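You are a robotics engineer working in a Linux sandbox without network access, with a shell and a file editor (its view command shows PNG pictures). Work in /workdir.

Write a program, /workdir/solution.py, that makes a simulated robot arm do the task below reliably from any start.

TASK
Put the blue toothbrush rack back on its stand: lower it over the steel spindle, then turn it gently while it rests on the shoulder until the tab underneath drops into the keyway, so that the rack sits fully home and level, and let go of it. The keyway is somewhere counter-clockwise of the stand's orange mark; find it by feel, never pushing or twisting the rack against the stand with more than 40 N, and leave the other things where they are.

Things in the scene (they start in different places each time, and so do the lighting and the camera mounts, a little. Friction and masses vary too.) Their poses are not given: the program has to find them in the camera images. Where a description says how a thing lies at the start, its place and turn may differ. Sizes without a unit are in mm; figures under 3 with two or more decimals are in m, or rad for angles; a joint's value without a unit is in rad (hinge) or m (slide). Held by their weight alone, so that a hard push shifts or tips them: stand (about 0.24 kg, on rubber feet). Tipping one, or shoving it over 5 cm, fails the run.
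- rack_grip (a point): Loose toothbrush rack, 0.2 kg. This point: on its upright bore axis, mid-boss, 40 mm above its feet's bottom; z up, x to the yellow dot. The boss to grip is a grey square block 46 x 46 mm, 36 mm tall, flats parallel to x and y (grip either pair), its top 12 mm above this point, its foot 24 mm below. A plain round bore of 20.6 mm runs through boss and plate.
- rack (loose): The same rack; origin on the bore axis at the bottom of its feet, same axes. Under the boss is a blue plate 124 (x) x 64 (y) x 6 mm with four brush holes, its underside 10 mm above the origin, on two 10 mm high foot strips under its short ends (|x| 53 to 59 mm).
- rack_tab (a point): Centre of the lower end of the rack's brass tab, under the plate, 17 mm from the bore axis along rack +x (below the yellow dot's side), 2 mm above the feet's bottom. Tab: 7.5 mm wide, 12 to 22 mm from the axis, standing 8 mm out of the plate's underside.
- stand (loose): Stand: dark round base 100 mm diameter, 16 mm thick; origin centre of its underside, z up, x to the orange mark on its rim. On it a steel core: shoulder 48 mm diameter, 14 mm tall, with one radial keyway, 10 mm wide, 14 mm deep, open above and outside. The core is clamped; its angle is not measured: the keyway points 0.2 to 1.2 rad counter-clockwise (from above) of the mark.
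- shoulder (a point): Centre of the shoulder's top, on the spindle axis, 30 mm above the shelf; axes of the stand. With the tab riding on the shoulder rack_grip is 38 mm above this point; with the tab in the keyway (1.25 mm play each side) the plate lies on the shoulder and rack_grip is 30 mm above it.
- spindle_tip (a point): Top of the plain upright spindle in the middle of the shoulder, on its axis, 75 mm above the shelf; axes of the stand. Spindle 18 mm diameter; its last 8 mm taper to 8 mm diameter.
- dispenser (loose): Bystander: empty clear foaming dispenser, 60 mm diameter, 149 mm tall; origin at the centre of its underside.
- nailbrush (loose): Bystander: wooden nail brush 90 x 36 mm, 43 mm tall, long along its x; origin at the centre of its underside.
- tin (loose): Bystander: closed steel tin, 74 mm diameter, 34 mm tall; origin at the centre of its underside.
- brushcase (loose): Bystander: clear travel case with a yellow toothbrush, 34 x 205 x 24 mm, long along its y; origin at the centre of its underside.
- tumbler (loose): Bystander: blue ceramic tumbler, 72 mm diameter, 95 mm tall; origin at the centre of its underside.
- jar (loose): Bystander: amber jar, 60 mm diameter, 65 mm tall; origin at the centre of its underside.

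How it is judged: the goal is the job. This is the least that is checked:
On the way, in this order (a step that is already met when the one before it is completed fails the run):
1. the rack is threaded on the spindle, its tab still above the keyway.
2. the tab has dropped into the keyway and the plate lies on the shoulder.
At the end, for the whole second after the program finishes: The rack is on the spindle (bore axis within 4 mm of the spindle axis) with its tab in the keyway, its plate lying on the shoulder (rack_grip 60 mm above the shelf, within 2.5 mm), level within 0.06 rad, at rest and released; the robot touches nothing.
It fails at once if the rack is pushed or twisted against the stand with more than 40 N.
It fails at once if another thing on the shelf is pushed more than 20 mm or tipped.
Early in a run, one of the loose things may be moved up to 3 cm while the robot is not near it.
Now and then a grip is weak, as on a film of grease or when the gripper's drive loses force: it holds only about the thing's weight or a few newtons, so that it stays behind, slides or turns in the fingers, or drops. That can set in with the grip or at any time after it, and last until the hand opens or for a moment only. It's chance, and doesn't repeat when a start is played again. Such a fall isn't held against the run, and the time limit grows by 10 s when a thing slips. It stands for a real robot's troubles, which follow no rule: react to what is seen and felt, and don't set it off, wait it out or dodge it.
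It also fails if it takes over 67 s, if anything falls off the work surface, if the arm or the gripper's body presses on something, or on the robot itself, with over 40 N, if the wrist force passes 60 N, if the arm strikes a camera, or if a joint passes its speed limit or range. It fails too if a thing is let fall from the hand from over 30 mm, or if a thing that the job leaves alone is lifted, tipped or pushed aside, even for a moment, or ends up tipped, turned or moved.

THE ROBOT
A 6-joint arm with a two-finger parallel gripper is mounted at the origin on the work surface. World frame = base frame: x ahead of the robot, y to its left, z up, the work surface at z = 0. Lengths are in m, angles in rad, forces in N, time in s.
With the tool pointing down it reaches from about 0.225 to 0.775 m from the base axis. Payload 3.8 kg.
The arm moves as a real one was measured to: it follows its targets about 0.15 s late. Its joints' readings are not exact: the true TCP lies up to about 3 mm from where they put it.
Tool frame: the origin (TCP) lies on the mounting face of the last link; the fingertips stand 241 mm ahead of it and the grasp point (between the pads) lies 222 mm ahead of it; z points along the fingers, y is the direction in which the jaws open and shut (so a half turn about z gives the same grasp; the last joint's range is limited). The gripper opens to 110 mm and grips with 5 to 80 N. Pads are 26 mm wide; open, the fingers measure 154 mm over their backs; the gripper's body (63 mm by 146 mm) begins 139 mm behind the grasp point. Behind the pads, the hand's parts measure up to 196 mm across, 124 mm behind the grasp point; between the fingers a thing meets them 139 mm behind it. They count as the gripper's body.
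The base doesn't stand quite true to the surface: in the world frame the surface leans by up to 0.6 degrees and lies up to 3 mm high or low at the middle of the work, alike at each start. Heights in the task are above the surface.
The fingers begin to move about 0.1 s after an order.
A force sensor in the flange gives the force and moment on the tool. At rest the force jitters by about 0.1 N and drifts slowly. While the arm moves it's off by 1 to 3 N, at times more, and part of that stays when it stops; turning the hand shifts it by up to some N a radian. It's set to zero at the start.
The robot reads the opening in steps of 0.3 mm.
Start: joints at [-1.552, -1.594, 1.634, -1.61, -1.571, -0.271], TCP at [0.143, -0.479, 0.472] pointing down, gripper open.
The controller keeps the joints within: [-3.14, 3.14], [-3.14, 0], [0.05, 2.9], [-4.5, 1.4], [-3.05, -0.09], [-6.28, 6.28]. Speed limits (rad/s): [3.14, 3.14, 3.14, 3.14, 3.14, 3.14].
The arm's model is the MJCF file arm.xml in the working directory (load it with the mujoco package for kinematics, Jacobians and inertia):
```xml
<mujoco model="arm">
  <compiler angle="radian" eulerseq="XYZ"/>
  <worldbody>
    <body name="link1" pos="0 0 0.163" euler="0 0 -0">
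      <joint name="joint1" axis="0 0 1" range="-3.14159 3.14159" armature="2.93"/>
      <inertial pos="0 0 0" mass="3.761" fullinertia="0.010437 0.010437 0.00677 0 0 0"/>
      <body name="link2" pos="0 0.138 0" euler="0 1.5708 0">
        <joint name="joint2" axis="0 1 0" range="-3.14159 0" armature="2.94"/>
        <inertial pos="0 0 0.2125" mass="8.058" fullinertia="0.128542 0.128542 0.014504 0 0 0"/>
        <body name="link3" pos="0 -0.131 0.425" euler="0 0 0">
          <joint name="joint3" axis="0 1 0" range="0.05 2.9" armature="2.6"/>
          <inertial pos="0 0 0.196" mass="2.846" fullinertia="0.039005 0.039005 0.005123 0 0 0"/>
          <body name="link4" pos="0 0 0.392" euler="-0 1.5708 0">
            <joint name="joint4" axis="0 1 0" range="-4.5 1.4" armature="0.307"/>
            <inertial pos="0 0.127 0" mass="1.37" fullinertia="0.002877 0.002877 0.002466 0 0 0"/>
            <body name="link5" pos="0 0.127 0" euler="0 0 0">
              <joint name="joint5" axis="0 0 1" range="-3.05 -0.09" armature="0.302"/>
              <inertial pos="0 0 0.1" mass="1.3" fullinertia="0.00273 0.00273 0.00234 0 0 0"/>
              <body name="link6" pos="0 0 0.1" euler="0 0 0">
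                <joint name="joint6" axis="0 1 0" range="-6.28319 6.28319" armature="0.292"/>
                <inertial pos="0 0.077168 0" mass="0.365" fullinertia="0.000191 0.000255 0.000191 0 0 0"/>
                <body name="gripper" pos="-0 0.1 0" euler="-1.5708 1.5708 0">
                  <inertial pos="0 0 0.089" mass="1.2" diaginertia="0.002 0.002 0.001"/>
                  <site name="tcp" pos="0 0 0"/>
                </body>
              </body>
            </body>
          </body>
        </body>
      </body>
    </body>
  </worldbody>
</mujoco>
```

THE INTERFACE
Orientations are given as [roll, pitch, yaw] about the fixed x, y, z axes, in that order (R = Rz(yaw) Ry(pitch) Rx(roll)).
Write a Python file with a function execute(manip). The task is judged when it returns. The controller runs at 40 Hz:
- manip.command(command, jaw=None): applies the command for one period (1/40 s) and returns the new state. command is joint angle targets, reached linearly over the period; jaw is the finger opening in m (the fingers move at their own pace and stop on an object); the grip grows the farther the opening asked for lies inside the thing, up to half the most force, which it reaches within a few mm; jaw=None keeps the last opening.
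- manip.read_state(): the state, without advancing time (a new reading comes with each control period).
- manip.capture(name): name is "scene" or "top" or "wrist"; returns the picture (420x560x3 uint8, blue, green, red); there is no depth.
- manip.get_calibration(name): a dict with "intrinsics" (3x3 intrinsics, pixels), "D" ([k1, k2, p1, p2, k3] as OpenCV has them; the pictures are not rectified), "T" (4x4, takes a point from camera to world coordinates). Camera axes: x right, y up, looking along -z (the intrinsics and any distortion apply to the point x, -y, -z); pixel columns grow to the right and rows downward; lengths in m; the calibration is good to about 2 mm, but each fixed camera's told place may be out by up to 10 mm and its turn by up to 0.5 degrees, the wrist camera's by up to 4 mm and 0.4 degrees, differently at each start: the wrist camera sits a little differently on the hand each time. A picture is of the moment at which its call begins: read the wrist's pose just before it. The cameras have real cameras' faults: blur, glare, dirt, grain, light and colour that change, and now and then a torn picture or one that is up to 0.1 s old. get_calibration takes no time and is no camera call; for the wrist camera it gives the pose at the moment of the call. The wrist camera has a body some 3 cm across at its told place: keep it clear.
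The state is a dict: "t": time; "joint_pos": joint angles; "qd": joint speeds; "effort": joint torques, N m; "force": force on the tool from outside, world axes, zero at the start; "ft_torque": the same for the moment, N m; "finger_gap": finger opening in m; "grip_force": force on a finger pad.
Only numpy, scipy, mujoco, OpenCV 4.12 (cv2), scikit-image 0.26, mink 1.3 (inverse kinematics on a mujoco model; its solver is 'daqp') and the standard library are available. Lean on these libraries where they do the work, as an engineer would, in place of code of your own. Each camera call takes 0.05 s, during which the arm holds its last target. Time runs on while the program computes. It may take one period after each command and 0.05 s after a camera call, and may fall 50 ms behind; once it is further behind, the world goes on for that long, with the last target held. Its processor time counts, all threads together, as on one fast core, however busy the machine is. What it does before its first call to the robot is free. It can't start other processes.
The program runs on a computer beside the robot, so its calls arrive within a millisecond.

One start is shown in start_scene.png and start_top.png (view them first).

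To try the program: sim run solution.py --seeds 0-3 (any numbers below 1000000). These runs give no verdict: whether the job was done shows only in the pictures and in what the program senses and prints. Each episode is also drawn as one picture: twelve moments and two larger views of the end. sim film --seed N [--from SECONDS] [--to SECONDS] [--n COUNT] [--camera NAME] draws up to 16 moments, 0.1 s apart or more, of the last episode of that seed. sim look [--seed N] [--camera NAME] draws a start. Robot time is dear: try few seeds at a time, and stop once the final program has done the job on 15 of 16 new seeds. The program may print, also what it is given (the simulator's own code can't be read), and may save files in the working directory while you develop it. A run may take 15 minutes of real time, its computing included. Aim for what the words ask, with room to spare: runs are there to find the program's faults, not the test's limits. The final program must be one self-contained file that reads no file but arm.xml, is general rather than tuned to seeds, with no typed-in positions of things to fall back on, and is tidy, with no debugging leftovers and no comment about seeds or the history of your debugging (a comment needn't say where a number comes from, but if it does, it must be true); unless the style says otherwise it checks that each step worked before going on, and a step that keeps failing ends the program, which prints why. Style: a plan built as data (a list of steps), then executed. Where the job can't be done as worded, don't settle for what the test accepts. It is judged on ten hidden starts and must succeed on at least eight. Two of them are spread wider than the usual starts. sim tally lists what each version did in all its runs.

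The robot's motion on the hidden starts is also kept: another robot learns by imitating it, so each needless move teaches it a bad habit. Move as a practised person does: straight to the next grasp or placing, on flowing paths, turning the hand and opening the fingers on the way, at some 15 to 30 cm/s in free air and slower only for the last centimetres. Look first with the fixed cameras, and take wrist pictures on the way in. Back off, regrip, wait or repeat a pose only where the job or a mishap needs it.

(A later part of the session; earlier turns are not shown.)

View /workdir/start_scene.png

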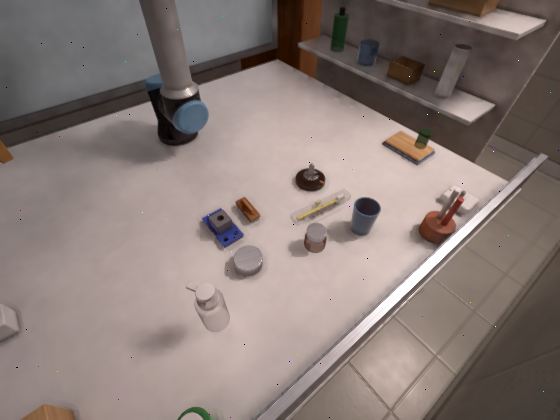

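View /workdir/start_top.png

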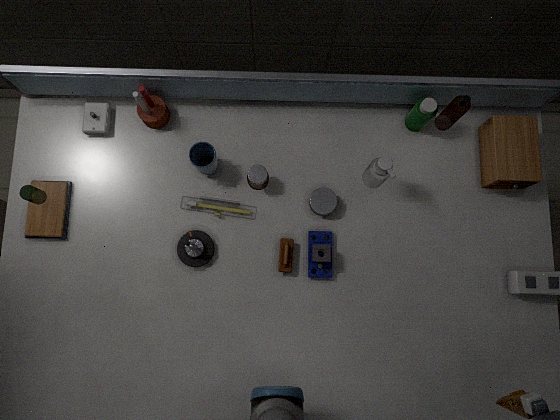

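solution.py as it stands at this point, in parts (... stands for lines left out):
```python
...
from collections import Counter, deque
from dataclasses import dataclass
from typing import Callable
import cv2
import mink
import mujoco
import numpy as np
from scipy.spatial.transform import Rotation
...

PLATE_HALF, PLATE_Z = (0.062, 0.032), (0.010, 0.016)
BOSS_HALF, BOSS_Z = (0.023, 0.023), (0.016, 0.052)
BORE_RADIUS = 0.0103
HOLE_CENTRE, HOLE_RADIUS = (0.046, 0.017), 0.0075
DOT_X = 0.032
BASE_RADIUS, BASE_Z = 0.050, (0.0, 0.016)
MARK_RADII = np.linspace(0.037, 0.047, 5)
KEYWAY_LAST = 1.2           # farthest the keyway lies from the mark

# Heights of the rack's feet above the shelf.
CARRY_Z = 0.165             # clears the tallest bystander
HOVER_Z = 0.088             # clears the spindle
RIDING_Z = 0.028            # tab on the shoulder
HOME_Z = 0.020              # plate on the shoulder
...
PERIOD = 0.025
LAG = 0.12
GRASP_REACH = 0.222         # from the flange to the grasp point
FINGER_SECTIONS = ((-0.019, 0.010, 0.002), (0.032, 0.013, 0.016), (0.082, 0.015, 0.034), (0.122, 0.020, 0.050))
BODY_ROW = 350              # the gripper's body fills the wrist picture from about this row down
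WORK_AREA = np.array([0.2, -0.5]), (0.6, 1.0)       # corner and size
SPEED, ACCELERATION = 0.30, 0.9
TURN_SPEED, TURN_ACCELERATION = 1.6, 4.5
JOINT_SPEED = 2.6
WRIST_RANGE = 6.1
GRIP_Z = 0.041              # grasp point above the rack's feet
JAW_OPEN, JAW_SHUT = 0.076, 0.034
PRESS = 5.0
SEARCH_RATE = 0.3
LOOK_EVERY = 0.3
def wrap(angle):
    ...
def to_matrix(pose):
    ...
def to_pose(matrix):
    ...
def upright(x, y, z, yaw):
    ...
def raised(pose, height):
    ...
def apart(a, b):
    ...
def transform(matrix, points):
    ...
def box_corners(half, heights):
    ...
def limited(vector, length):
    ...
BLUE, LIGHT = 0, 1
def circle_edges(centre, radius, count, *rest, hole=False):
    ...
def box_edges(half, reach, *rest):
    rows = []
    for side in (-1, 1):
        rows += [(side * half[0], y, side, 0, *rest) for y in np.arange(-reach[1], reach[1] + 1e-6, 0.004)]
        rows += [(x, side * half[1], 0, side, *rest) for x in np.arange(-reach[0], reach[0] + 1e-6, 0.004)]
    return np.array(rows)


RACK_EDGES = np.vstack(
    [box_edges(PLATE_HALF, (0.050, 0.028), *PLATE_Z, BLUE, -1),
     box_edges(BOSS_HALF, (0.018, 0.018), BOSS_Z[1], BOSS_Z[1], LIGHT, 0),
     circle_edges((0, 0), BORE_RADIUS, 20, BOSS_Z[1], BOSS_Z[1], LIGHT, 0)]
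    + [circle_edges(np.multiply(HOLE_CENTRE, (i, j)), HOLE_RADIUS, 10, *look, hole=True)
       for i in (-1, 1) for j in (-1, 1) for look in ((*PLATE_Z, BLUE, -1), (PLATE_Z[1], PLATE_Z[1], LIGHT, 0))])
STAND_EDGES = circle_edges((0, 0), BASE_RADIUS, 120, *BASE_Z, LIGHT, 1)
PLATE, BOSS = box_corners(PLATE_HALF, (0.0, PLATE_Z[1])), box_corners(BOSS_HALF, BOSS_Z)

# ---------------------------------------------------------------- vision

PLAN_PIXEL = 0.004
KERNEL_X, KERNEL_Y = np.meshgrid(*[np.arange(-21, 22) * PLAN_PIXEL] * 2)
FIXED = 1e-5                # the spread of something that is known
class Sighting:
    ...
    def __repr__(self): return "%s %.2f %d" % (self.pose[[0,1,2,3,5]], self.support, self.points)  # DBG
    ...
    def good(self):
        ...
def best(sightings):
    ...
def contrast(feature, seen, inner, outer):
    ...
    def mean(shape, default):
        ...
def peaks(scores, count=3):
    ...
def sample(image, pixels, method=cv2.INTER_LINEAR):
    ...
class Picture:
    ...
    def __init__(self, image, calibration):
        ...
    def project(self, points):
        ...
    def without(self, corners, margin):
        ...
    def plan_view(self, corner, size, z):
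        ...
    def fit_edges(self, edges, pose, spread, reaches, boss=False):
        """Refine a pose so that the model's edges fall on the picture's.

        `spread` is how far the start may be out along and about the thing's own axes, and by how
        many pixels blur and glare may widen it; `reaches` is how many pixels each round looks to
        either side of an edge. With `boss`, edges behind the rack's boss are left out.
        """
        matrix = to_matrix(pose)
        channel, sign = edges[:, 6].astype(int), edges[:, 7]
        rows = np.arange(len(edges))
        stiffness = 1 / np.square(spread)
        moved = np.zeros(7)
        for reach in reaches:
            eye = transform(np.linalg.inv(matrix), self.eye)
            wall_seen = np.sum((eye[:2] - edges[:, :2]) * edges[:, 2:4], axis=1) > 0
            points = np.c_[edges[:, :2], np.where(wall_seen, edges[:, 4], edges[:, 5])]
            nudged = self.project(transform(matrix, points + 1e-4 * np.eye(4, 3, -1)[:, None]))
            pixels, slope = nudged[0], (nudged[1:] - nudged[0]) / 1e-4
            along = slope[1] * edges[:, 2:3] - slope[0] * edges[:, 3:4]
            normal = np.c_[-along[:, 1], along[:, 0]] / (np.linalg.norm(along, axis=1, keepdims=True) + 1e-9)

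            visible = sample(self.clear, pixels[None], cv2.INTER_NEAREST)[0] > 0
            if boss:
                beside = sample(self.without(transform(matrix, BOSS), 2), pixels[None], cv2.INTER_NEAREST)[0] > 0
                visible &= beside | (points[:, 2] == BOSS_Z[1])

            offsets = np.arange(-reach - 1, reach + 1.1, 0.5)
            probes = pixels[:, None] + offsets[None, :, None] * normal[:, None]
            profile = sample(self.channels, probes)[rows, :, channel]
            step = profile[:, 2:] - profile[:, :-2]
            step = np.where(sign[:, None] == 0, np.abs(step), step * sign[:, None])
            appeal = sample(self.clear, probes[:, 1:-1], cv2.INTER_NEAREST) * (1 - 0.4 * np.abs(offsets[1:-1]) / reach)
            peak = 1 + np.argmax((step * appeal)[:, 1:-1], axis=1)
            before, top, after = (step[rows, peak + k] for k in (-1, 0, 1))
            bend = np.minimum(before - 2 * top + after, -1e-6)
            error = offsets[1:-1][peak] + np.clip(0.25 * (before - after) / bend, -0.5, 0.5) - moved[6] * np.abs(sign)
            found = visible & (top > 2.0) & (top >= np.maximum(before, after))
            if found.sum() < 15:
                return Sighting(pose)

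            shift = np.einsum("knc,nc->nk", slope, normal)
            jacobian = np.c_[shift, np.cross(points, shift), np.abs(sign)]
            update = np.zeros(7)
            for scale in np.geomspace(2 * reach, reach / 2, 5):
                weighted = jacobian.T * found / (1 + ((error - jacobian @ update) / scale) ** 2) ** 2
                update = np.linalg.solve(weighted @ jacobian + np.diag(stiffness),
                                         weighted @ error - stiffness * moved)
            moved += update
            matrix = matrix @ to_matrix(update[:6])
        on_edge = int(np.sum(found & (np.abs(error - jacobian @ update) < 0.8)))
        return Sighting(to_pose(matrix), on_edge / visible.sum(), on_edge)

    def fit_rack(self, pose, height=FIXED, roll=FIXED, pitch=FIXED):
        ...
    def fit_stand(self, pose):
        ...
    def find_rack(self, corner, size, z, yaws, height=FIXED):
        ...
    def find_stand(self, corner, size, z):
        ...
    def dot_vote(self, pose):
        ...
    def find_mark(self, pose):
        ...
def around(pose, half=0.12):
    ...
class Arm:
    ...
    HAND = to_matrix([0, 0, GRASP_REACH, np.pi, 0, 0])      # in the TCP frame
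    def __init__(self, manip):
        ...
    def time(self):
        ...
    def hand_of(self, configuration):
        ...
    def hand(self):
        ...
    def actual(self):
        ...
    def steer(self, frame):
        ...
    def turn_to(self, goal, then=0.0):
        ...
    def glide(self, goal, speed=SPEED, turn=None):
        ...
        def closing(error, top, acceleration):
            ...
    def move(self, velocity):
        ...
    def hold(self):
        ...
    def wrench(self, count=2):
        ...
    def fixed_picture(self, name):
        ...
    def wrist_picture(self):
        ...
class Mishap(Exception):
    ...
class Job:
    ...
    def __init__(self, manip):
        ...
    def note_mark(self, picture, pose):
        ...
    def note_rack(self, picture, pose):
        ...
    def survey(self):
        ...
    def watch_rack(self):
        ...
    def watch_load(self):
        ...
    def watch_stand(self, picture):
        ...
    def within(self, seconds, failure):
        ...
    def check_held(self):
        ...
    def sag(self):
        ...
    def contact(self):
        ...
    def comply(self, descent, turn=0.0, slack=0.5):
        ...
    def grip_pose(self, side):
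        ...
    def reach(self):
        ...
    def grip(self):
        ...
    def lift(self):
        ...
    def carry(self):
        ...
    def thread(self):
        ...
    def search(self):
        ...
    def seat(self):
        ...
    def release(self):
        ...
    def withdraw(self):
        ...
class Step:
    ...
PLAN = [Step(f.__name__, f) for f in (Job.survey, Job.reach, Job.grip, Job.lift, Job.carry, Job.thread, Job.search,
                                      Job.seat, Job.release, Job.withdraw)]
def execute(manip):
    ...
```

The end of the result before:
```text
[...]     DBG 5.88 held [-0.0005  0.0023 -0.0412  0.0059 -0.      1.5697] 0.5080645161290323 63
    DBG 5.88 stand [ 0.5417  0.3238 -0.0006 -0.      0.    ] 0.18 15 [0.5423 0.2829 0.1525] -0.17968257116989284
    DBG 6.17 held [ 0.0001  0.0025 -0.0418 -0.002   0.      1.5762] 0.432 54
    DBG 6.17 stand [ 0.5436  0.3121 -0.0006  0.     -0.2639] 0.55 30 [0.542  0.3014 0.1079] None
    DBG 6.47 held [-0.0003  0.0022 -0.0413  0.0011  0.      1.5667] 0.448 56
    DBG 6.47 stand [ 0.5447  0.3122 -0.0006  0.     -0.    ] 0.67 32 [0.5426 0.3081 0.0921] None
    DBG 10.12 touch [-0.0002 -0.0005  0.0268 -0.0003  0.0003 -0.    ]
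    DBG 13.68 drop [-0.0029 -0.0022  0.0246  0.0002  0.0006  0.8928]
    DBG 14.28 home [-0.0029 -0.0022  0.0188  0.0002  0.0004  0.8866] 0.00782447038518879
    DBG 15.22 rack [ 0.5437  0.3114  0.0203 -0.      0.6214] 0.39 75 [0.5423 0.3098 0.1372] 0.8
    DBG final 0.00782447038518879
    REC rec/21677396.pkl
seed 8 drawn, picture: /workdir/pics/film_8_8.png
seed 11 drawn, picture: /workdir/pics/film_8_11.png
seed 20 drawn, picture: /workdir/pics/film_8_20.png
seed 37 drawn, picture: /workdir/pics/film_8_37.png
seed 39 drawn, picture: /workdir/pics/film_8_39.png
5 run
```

```bash
cd /workdir; sed -i 's/^        on_edge = int/        self.dbg = (pixels, normal, error + moved[6] * np.abs(sign), error - jacobian @ update, visible, found, channel, moved)  # DBG\n&/' solution.py
cat > rep.py <<'E'
import pickle,glob,sys,importlib
import solution as S
from solution import *
np.set_printoptions(precision=4,suppress=True,linewidth=200)
class Fake:
    def __init__(s,p): s.p=p
    def read_state(s): return s.p[3]
    def get_calibration(s,n): return s.p[2]
    def capture(s,n): return s.p[1]
_a=None
def pic(p):
    global _a
    if _a is None: _a=Arm(Fake(p))
    _a.manip=Fake(p); return _a.wrist_picture()
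def draw(P,im,z=4,r=(70,52)):
    px,n,e,res,vis,found,ch,mv=P.dbg
    c=px.mean(0).astype(int); o=np.clip(c-r,0,[560-2*r[0],420-2*r[1]])
    im=im.copy(); im[P.clear==0]=im[P.clear==0]*.7
    a=cv2.resize(im[o[1]:o[1]+2*r[1],o[0]:o[0]+2*r[0]],(560,416),interpolation=cv2.INTER_CUBIC); z=280/r[0]
    for i in np.where(vis)[0]:
        p=(px[i]-o+.5)*z; q=p+n[i]*e[i]*z
        col=(0,200,0) if found[i] and abs(res[i])<.8 else (0,0,255) if found[i] else (255,0,255)
        cv2.line(a,tuple(p.astype(int)),tuple(q.astype(int)),col,1); cv2.circle(a,tuple(p.astype(int)),2,col,-1 if ch[i] else 1)
    cv2.putText(a,'%.2f'%mv[6],(5,20),0,.6,(0,0,255),2)
    return a
def mont(t,n=3,f='t.png'):
    t=list(t)
    while len(t)%n: t.append(t[0]*0)
    cv2.imwrite(f,np.vstack([np.hstack(t[i:i+n]) for i in range(0,len(t),n)]))
E
cat > t2.py <<'E'
from rep import *
T=[]
for f,st in (('21674339',(.4905,-.211)),('21674527',(.455,.2888)),('21677396',(.544,.312)),('21673590',(.449,.228))):
    pics,log=pickle.load(open(f'rec/{f}.pkl','rb'))
    c=[p for p in pics if p[4]=='carry']
    p=c[-1]; P,h=pic(p)
    s=P.fit_rack(to_pose(h@to_matrix(upright(0,0,-.041,np.pi/2))),.02,.1); print(s); T.append(draw(P,p[1],r=(94,70)))
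    for p in (c[2 if f!='21674339' else 3],c[4]):
      P,h=pic(p)
      for part in (PLATE,BOSS): P.clear=P.without(transform(h@to_matrix(upright(0,0,-.041,np.pi/2)),part),3)
      s=P.find_stand(*around(np.array(st)),0); print(s); T.append(draw(P,p[1]))
mont(T)
E
python t2.py
```

View /workdir/t.png

```text
[ 0.4906 -0.2115  0.1016 -0.0088  3.0076] 0.45 57
[ 0.4908 -0.2125 -0.      0.     -0.    ] 0.47 57
[ 0.4906 -0.2113  0.     -0.     -0.    ] 0.74 46
[ 0.4741  0.2965  0.0813  0.0513 -0.3681] 0.27 34
[ 0.4565  0.2869 -0.      0.     -0.    ] 0.23 28
[ 0.4565  0.2921 -0.      0.     -0.    ] 0.39 18
[ 0.5427  0.3079  0.0919 -0.0007 -0.2706] 0.46 58
[ 0.5425  0.3104 -0.      0.      0.    ] 0.20 24
[ 0.5431  0.312  -0.      0.      0.    ] 0.38 21
[0.448  0.2251 0.0933 0.0056 0.4619] 0.41 51
[ 0.4474  0.2297 -0.      0.      0.    ] 0.29 35
[ 0.449   0.2281  0.     -0.     -0.    ] 0.61 36
```

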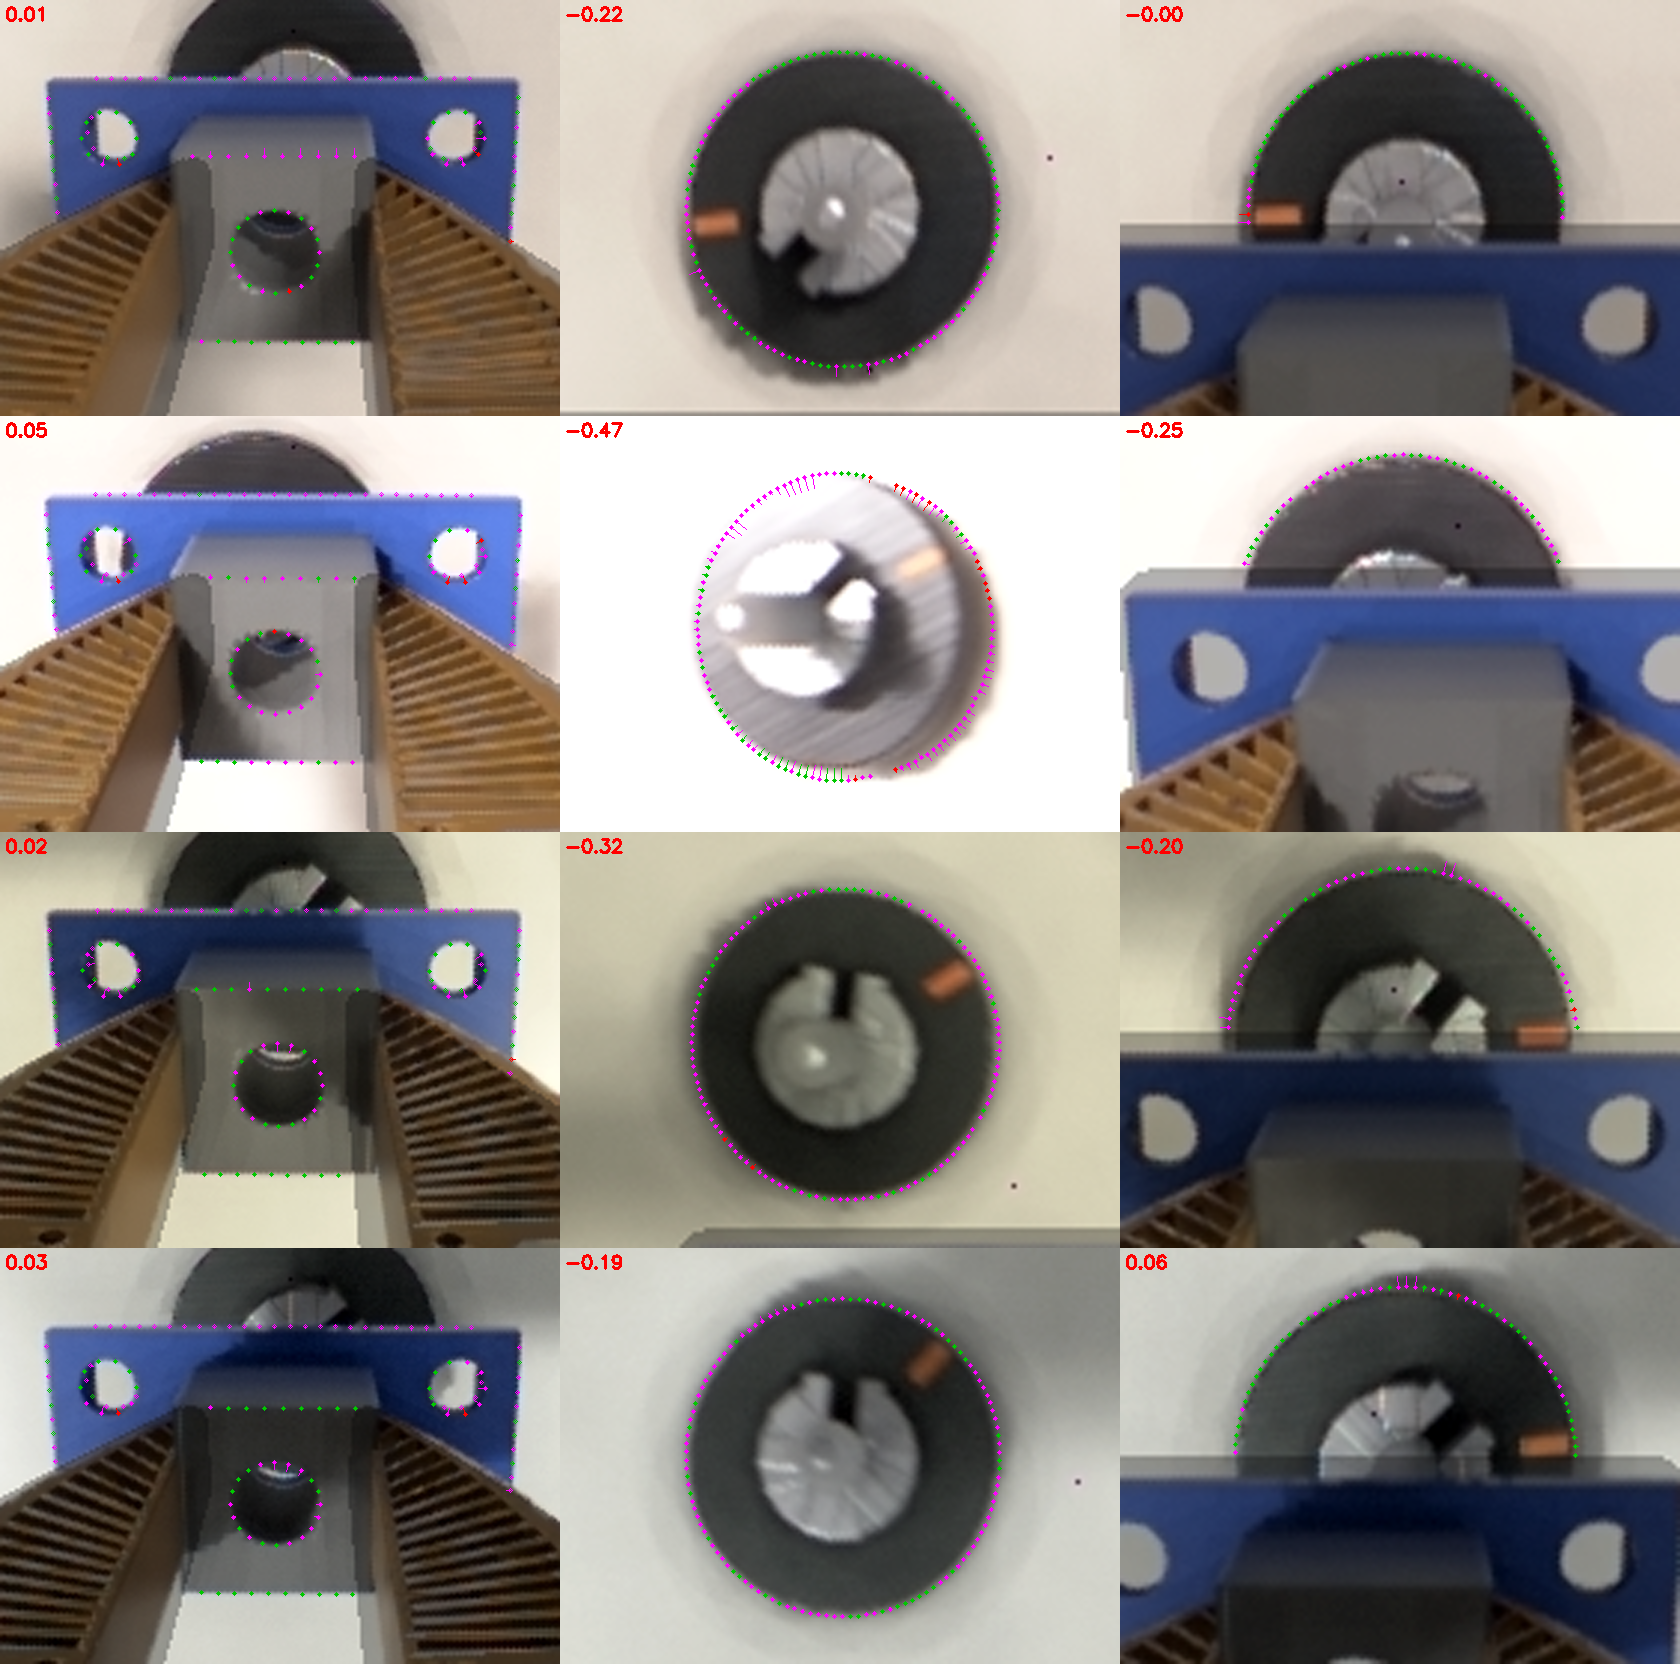

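```bash
cd /workdir; python - <<'E'
s=open('solution.py').read()
s=s.replace('''            appeal = sample(self.clear, probes[:, 1:-1], cv2.INTER_NEAREST) * (1 - 0.4 * np.abs(offsets[1:-1]) / reach)
            peak = 1 + np.argmax((step * appeal)[:, 1:-1], axis=1)
            before, top, after = (step[rows, peak + k] for k in (-1, 0, 1))
''','''            crests = step[:, 1:-1] * (step[:, 1:-1] >= np.maximum(step[:, :-2], step[:, 2:]))
            crests *= sample(self.clear, probes[:, 2:-2], cv2.INTER_NEAREST) * (1 - 0.5 * np.abs(offsets[2:-2]) / reach)
            peak = 1 + crests.argmax(axis=1)
            before, top, after = (step[rows, peak + k] for k in (-1, 0, 1))
''').replace("found = visible & (top > 2.0) & (top >= np.maximum(before, after))","found = visible & (crests.max(axis=1) > 1.5)")
s=s.replace("STAND_EDGES = circle_edges((0, 0), BASE_RADIUS, 120, *BASE_Z, LIGHT, 1)","""STAND_EDGES = np.vstack([circle_edges((0, 0), BASE_RADIUS, 140, *BASE_Z, LIGHT, 1),
                         circle_edges((0, 0), SHOULDER_RADIUS, 60, SHOULDER_Z, SHOULDER_Z, LIGHT, -1)])""")
s=s.replace("MARK_RADII =","SHOULDER_RADIUS, SHOULDER_Z = 0.024, 0.030\nMARK_RADII =")
s=s.replace("moved[6] * np.abs(sign)","moved[6] * sign").replace("np.cross(points, shift), np.abs(sign)]","np.cross(points, shift), sign]")
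open('solution.py','w').write(s)
E
cat > t3.py <<'E'
from rep import *
import time
for f,rk,st in (('21666396',(.468,.209,-1.61),(.487,-.043)),('21674339',(.539,.391,-1.87),(.4905,-.211)),('21673831',(.445,.279,.76),(.4154,-.25)),('21674527',(.533,-.268,-2.67),(.455,.2888)),('21677396',(.53,-.145,-2.83),(.544,.312)),('21673590',(.411,-.184,-2.34),(.449,.228))):
    pics,log=pickle.load(open(f'rec/{f}.pkl','rb')); print(f)
    Z={}
    for tag,q,j,s in log:
        if tag not in Z:
            P,h=pic(('w',pics[1][1],pics[1][2],s)); Z[tag]=h[:3,3]
    print('  grip z',Z['lift'][2],'touch',Z.get('search'))
    lvl=None
    for p in pics[1:14]:
        P,h=pic(p)
        if p[4]=='reach': print('  ',P.find_rack(*around(np.array(rk)),0,[rk[2]],.02),P.dbg[-1][6].round(2),h[2,3].round(3))
        if p[4] in('lift','carry'):
            s=P.fit_rack(to_pose(h@to_matrix(upright(0,0,-.041,np.pi/2))),.02,.1); ih=to_pose(np.linalg.inv(h)@to_matrix(s.pose)); b=P.dbg[-1][6]
            if lvl is None: lvl=Z['lift'][2]+ih[2]; print('  level',lvl)
            for part in (PLATE,BOSS): P.clear=P.without(transform(to_matrix(s.pose),part),3)
            t=P.find_stand(*around(np.array(st)),lvl); bb=P.dbg[-1][6]
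            t2=P.fit_edges(STAND_EDGES,t.pose,(.02,.02,.01,FIXED,FIXED,FIXED,.5),(3,2,2))
            print('   held',ih[[0,1,2,3,5]],'%.2f %.2f'%(s.support,b),'|',t,'%.2f'%bb,t2.pose[:3],'%.2f'%P.dbg[-1][6],P.find_mark(t.pose))
E
python t3.py
```

```text
21666396
  grip z 0.03790969232426619 touch [ 0.4875 -0.0409  0.0671]
   [ 0.4708  0.2124 -0.0108  0.     -1.6482] 0.82 119 -0.13 0.217
   [ 0.4574  0.1936 -0.003   0.     -1.6115] 0.87 174 -0.31 0.189
   [ 0.4666  0.2068 -0.002   0.     -1.6093] 0.85 154 -0.21 0.129
   [ 0.4681  0.2092 -0.0046  0.     -1.6057] 0.85 146 -0.46 0.094
  level -0.0006728742906529639
   held [-0.0011  0.0014 -0.0386 -0.0242  1.5778] 0.85 0.05 | [ 0.4937 -0.0478 -0.0007  0.      0.    ] 0.82 149 -0.58 [ 0.494  -0.0486 -0.0014] -0.51 0.21978323672604955
   held [-0.0013  0.0013 -0.0389 -0.0185  1.5792] 0.84 0.22 | [ 0.5099 -0.0589 -0.0007 -0.     -0.    ] 0.85 171 -0.41 [ 0.5088 -0.0568  0.003 ] -0.61 0.2898042614533653
   held [-0.0014  0.0012 -0.0393 -0.0151  1.5773] 0.85 0.17 | [ 0.4967 -0.0537 -0.0007 -0.     -0.    ] 0.90 179 -0.36 [ 0.4969 -0.0538 -0.0018] -0.29 0.32354171067901205
   held [-0.0015  0.0015 -0.0386 -0.0168  1.5803] 0.84 0.45 | [ 0.4883 -0.0445 -0.0007 -0.     -0.    ] 1.00 118 -0.23 [ 0.4884 -0.0444 -0.0033] -0.14 None
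   held [-0.0013  0.0016 -0.0387 -0.0182  1.5802] 0.82 0.43 | [ 0.4872 -0.0438 -0.0007  0.     -0.    ] 0.83 53 -0.35 [ 0.4873 -0.0447  0.0075] -0.62 None
   held [-0.0013  0.0016 -0.0385 -0.0195  1.5794] 0.80 0.43 | [ 0.4868 -0.0437 -0.0007  0.     -0.    ] 0.91 51 -0.37 [ 0.4863 -0.0436  0.0059] 0.12 None
21674339
  grip z 0.03984820006892839 touch [ 0.4902 -0.2111  0.0701]
   [ 0.5404  0.3938 -0.0052  0.     -1.8725] 0.81 150 -0.28 0.218
   [ 0.5394  0.3925 -0.0021  0.     -1.8714] 0.78 154 -0.23 0.19
   [ 0.5394  0.3919 -0.0024  0.     -1.8669] 0.85 153 -0.23 0.131
   [ 0.539   0.3918 -0.0011  0.     -1.8703] 0.82 138 -0.07 0.094
   [ 0.5437  0.395   0.0009  0.     -1.8651] 0.86 140 0.01 0.092
   [ 0.5392  0.3915 -0.0017  0.     -1.8701] 0.84 141 -0.06 0.088
   [ 0.5392  0.3913 -0.0018  0.     -1.8689] 0.84 141 -0.04 0.086
   [ 0.5391  0.3915 -0.0014  0.     -1.8675] 0.87 145 0.05 0.085
  level -0.0010435189110586107
   held [ 0.0007 -0.0006 -0.0409 -0.0211  1.5709] 0.86 0.14 | [0. 0. 0. 0. 0.] 0.00 0 0.14 [0. 0. 0.] 0.14 None
   held [ 0.0004 -0.0007 -0.041  -0.0157  1.5715] 0.86 0.25 | [0. 0. 0. 0. 0.] 0.00 0 0.25 [0. 0. 0.] 0.25 None
   held [ 0.0002 -0.0006 -0.0412 -0.009   1.571 ] 0.88 0.17 | [ 0.4946 -0.2135 -0.001   0.     -0.    ] 0.81 161 -0.66 [ 0.4952 -0.2194 -0.0075] -0.45 -0.1553931185356222
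   held [-0.     -0.0004 -0.0409 -0.0069  1.5726] 0.86 0.21 | [ 0.4983 -0.2235 -0.001   0.      0.    ] 0.66 120 -0.39 [ 0.4983 -0.2257 -0.0039] -0.49 -0.1306680176172081
   held [ 0.0002 -0.0003 -0.0404 -0.0177  1.5703] 0.82 0.24 | [ 0.4908 -0.2126 -0.001   0.      0.    ] 0.90 180 -0.29 [ 0.4907 -0.2126  0.0009] -0.40 -0.1237736579966131
21673831
  grip z 0.037115770021142164 touch [ 0.4178 -0.2507  0.0674]
   [ 0.444   0.2809 -0.0063  0.      0.7634] 0.78 149 -0.06 0.219
   [ 0.4445  0.2799 -0.0045  0.      0.7651] 0.82 170 -0.07 0.191
   [ 0.4452  0.2793 -0.0041  0.      0.7638] 0.83 171 -0.1 0.134
  level -0.003113436002293954
   held [-0.0003  0.0024 -0.0402 -0.0162  1.5716] 0.82 -0.03 | [0. 0. 0. 0. 0.] 0.00 0 -0.03 [0. 0. 0.] -0.03 None
   held [-0.0005  0.0024 -0.0404 -0.011   1.5721] 0.87 0.07 | [0. 0. 0. 0. 0.] 0.00 0 0.07 [0. 0. 0.] 0.07 None
   held [-0.0001  0.0025 -0.0406 -0.0175  1.574 ] 0.88 0.07 | [0. 0. 0. 0. 0.] 0.00 0 0.07 [ 0.0016  0.0034 -0.0008] -0.08 None
   held [-0.0003  0.0024 -0.0405 -0.0151  1.573 ] 0.83 0.12 | [ 0.415  -0.2522 -0.0031  0.      0.    ] 0.91 182 -0.30 [ 0.415  -0.2519 -0.0018] -0.37 -0.3771115518071452
   held [-0.0003  0.0024 -0.0407 -0.0136  1.5722] 0.86 0.05 | [ 0.4142 -0.2608 -0.0031  0.      0.    ] 0.85 171 -0.17 [ 0.414  -0.2606 -0.0007] -0.30 -0.3805745036028105
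   held [-0.0001  0.0024 -0.0405 -0.0233  1.5716] 0.80 0.04 | [ 0.4152 -0.2507 -0.0031  0.      0.    ] 0.87 104 -0.21 [ 0.4151 -0.2507 -0.0025] -0.23 -0.3560482657719154
   held [-0.0002  0.0025 -0.0404 -0.0227  1.574 ] 0.81 0.08 | [ 0.4151 -0.2504 -0.0031  0.      0.    ] 0.90 62 -0.23 [ 0.4151 -0.2507 -0.001 ] -0.30 None
21674527
  grip z 0.036555932994279394 touch None
   [ 0.533  -0.2682 -0.0057 -0.     -2.6707] 0.96 190 -0.02 0.218
   [ 0.5323 -0.269  -0.0044 -0.     -2.6711] 0.92 191 -0.01 0.188
   [ 0.5339 -0.2682 -0.0112 -0.     -2.6735] 0.94 187 -0.27 0.129
  level -0.0025444188801387463
   held [ 0.0005 -0.0001 -0.0391 -0.0154  1.5669] 0.88 0.09 | [0. 0. 0. 0. 0.] 0.00 0 0.09 [0. 0. 0.] 0.09 None
   held [ 0.0002 -0.0002 -0.0387 -0.0128  1.5669] 0.83 0.36 | [0. 0. 0. 0. 0.] 0.00 0 0.36 [0. 0. 0.] 0.36 None
   held [ 0.0002 -0.0001 -0.0391 -0.0119  1.5689] 0.86 0.37 | [ 0.4534  0.2822 -0.0025  0.      0.    ] 0.24 49 -0.21 [ 0.4536  0.2919 -0.0082] -0.84 None
   held [-0.0001 -0.0002 -0.0392 -0.0047  1.5701] 0.85 0.27 | [ 0.4559  0.2875 -0.0025  0.     -0.    ] 0.41 81 -0.06 [ 0.4544  0.2906 -0.0053] -0.49 -0.37604773944667524
   held [ 0.0001 -0.0002 -0.039  -0.0191  1.5685] 0.78 0.07 | [ 0.4563  0.29   -0.0025 -0.     -0.    ] 0.89 112 -0.48 [ 0.4558  0.29   -0.0054] -0.38 -0.42767730922698594
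   held [ 0.0002 -0.0003 -0.0396 -0.0089  1.5679] 0.87 0.04 | [ 0.4562  0.2928 -0.0025 -0.     -0.    ] 0.98 64 -0.88 [ 0.4552  0.2921 -0.0105] -0.54 None
   held [ 0.0001 -0.0002 -0.0395 -0.0031  1.57  ] 0.86 0.05 | [ 0.4553  0.2891 -0.0025  0.     -0.    ] 1.00 41 -0.14 [ 0.4548  0.2887 -0.0061] -0.07 None
   held [ 0.     -0.0003 -0.0394 -0.0047  1.569 ] 0.87 0.09 | [ 0.4553  0.2891 -0.0025 -0.     -0.    ] 1.00 39 -0.10 [ 0.455   0.2888 -0.0053] -0.05 None
   held [-0.     -0.0002 -0.0394 -0.003   1.5694] 0.90 0.06 | [ 0.4552  0.2891 -0.0025 -0.      0.    ] 1.00 39 -0.10 [ 0.4548  0.2888 -0.0057] -0.06 None
   held [ 0.     -0.0002 -0.0394 -0.0045  1.569 ] 0.90 0.07 | [ 0.4553  0.289  -0.0025 -0.     -0.    ] 1.00 39 -0.10 [ 0.4549  0.2887 -0.0053] -0.05 None
21677396
  grip z 0.04059931736911637 touch [0.5424 0.312  0.0674]
   [ 0.5301 -0.1434 -0.0011 -0.     -2.8275] 0.83 128 0.03 0.217
   [ 0.5421 -0.1325 -0.0112 -0.     -2.8261] 0.88 163 -0.04 0.189
   [ 0.5305 -0.145  -0.0012 -0.     -2.8305] 0.88 173 -0.33 0.138
   [ 0.5306 -0.1455 -0.0006 -0.     -2.8296] 0.83 151 -0.95 0.097
  level 0.0007829369180649345
   held [ 0.0006  0.0022 -0.0398 -0.0408  1.5698] 0.76 0.08 | [0. 0. 0. 0. 0.] 0.00 0 0.08 [0. 0. 0.] 0.08 None
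   held [ 0.0003  0.0022 -0.041  -0.0132  1.5702] 0.83 0.12 | [0. 0. 0. 0. 0.] 0.00 0 0.12 [0. 0. 0.] 0.12 None
   held [ 0.0006  0.0023 -0.0414 -0.0176  1.573 ] 0.76 -0.04 | [ 0.5406  0.3073  0.0008 -0.     -0.    ] 0.76 151 -0.96 [ 0.5393  0.3119 -0.0058] -0.55 -0.2371969796028032
   held [ 0.0004  0.0023 -0.0406 -0.019   1.57  ] 0.83 0.19 | [ 0.5431  0.31    0.0008  0.     -0.    ] 0.89 178 -0.68 [ 0.5428  0.3102 -0.0007] -0.60 -0.2516414627819923
   held [-0.0001  0.0023 -0.041  -0.004   1.5684] 0.82 0.08 | [ 0.5417  0.3238  0.0008 -0.      0.    ] 0.61 96 -0.78 [ 0.5411  0.3235 -0.0098] -0.38 -0.17534438277692407
   held [ 0.0003  0.0024 -0.0413 -0.0094  1.5714] 0.82 -0.04 | [ 0.544   0.3128  0.0008 -0.     -0.    ] 0.86 77 -0.97 [ 0.5434  0.312  -0.0093] -0.52 None
   held [ 0.0003  0.0023 -0.0413 -0.0102  1.5698] 0.82 -0.01 | [ 0.5425  0.3162  0.0008  0.     -0.    ] 0.48 37 0.83 [0.543  0.3166 0.0116] 0.31 None
21673590
  grip z 0.040941607078019915 touch [0.4488 0.229  0.0677]
   [ 0.4178 -0.1711 -0.0056 -0.     -2.3323] 0.88 168 -0.02 0.217
   [ 0.4105 -0.1818 -0.0015 -0.     -2.3414] 0.83 170 -0.14 0.196
   [ 0.4138 -0.1785 -0.0183 -0.     -2.34  ] 0.83 170 -0.05 0.146
   [ 0.411  -0.183  -0.0044 -0.     -2.3441] 0.78 138 0.06 0.098
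   [ 0.4108 -0.1839  0.001  -0.     -2.3432] 0.80 133 0.04 0.084
   [ 0.4109 -0.184   0.0015 -0.     -2.3463] 0.81 130 0.14 0.085
  level 0.0018657316633129417
   held [ 0.0003  0.0007 -0.0391 -0.0185  1.5716] 0.82 0.14 | [0.484  0.1942 0.0019 0.     0.    ] 0.67 24 0.10 [0.4841 0.1921 0.0039] 0.14 None
   held [ 0.0004  0.0006 -0.0395 -0.0135  1.5713] 0.88 0.16 | [0.4467 0.2284 0.0019 0.     0.    ] 0.76 120 -0.73 [ 0.4463  0.2357 -0.0046] -0.47 0.5221018294306199
   held [ 0.0004  0.0008 -0.039  -0.0199  1.5738] 0.92 0.25 | [ 0.4454  0.2295  0.0019 -0.     -0.    ] 0.85 171 -0.89 [ 0.4446  0.2318 -0.0029] -0.62 0.538549383398788
   held [ 0.0003  0.0006 -0.039  -0.017   1.5696] 0.91 0.16 | [0.4475 0.2296 0.0019 0.     0.    ] 0.93 185 -0.52 [ 0.4474  0.2296 -0.0001] -0.40 0.5146535662631782
   held [ 0.0002  0.0005 -0.0392 -0.013   1.5706] 0.94 0.18 | [0.446  0.2372 0.0019 0.     0.    ] 0.85 153 -0.59 [ 0.4459  0.2368 -0.0032] -0.28 0.5580250721566496
   held [ 0.0008  0.0004 -0.0401 -0.016   1.5691] 0.83 0.06 | [ 0.4488  0.2287  0.0019 -0.      0.    ] 0.85 81 -0.36 [0.4488 0.2288 0.0029] -0.43 None
   held [ 0.0008  0.0004 -0.0403 -0.0133  1.5685] 0.80 -0.02 | [ 0.449   0.2297  0.0019 -0.      0.    ] 0.82 59 -0.49 [0.4489 0.2297 0.0026] -0.48 None
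```

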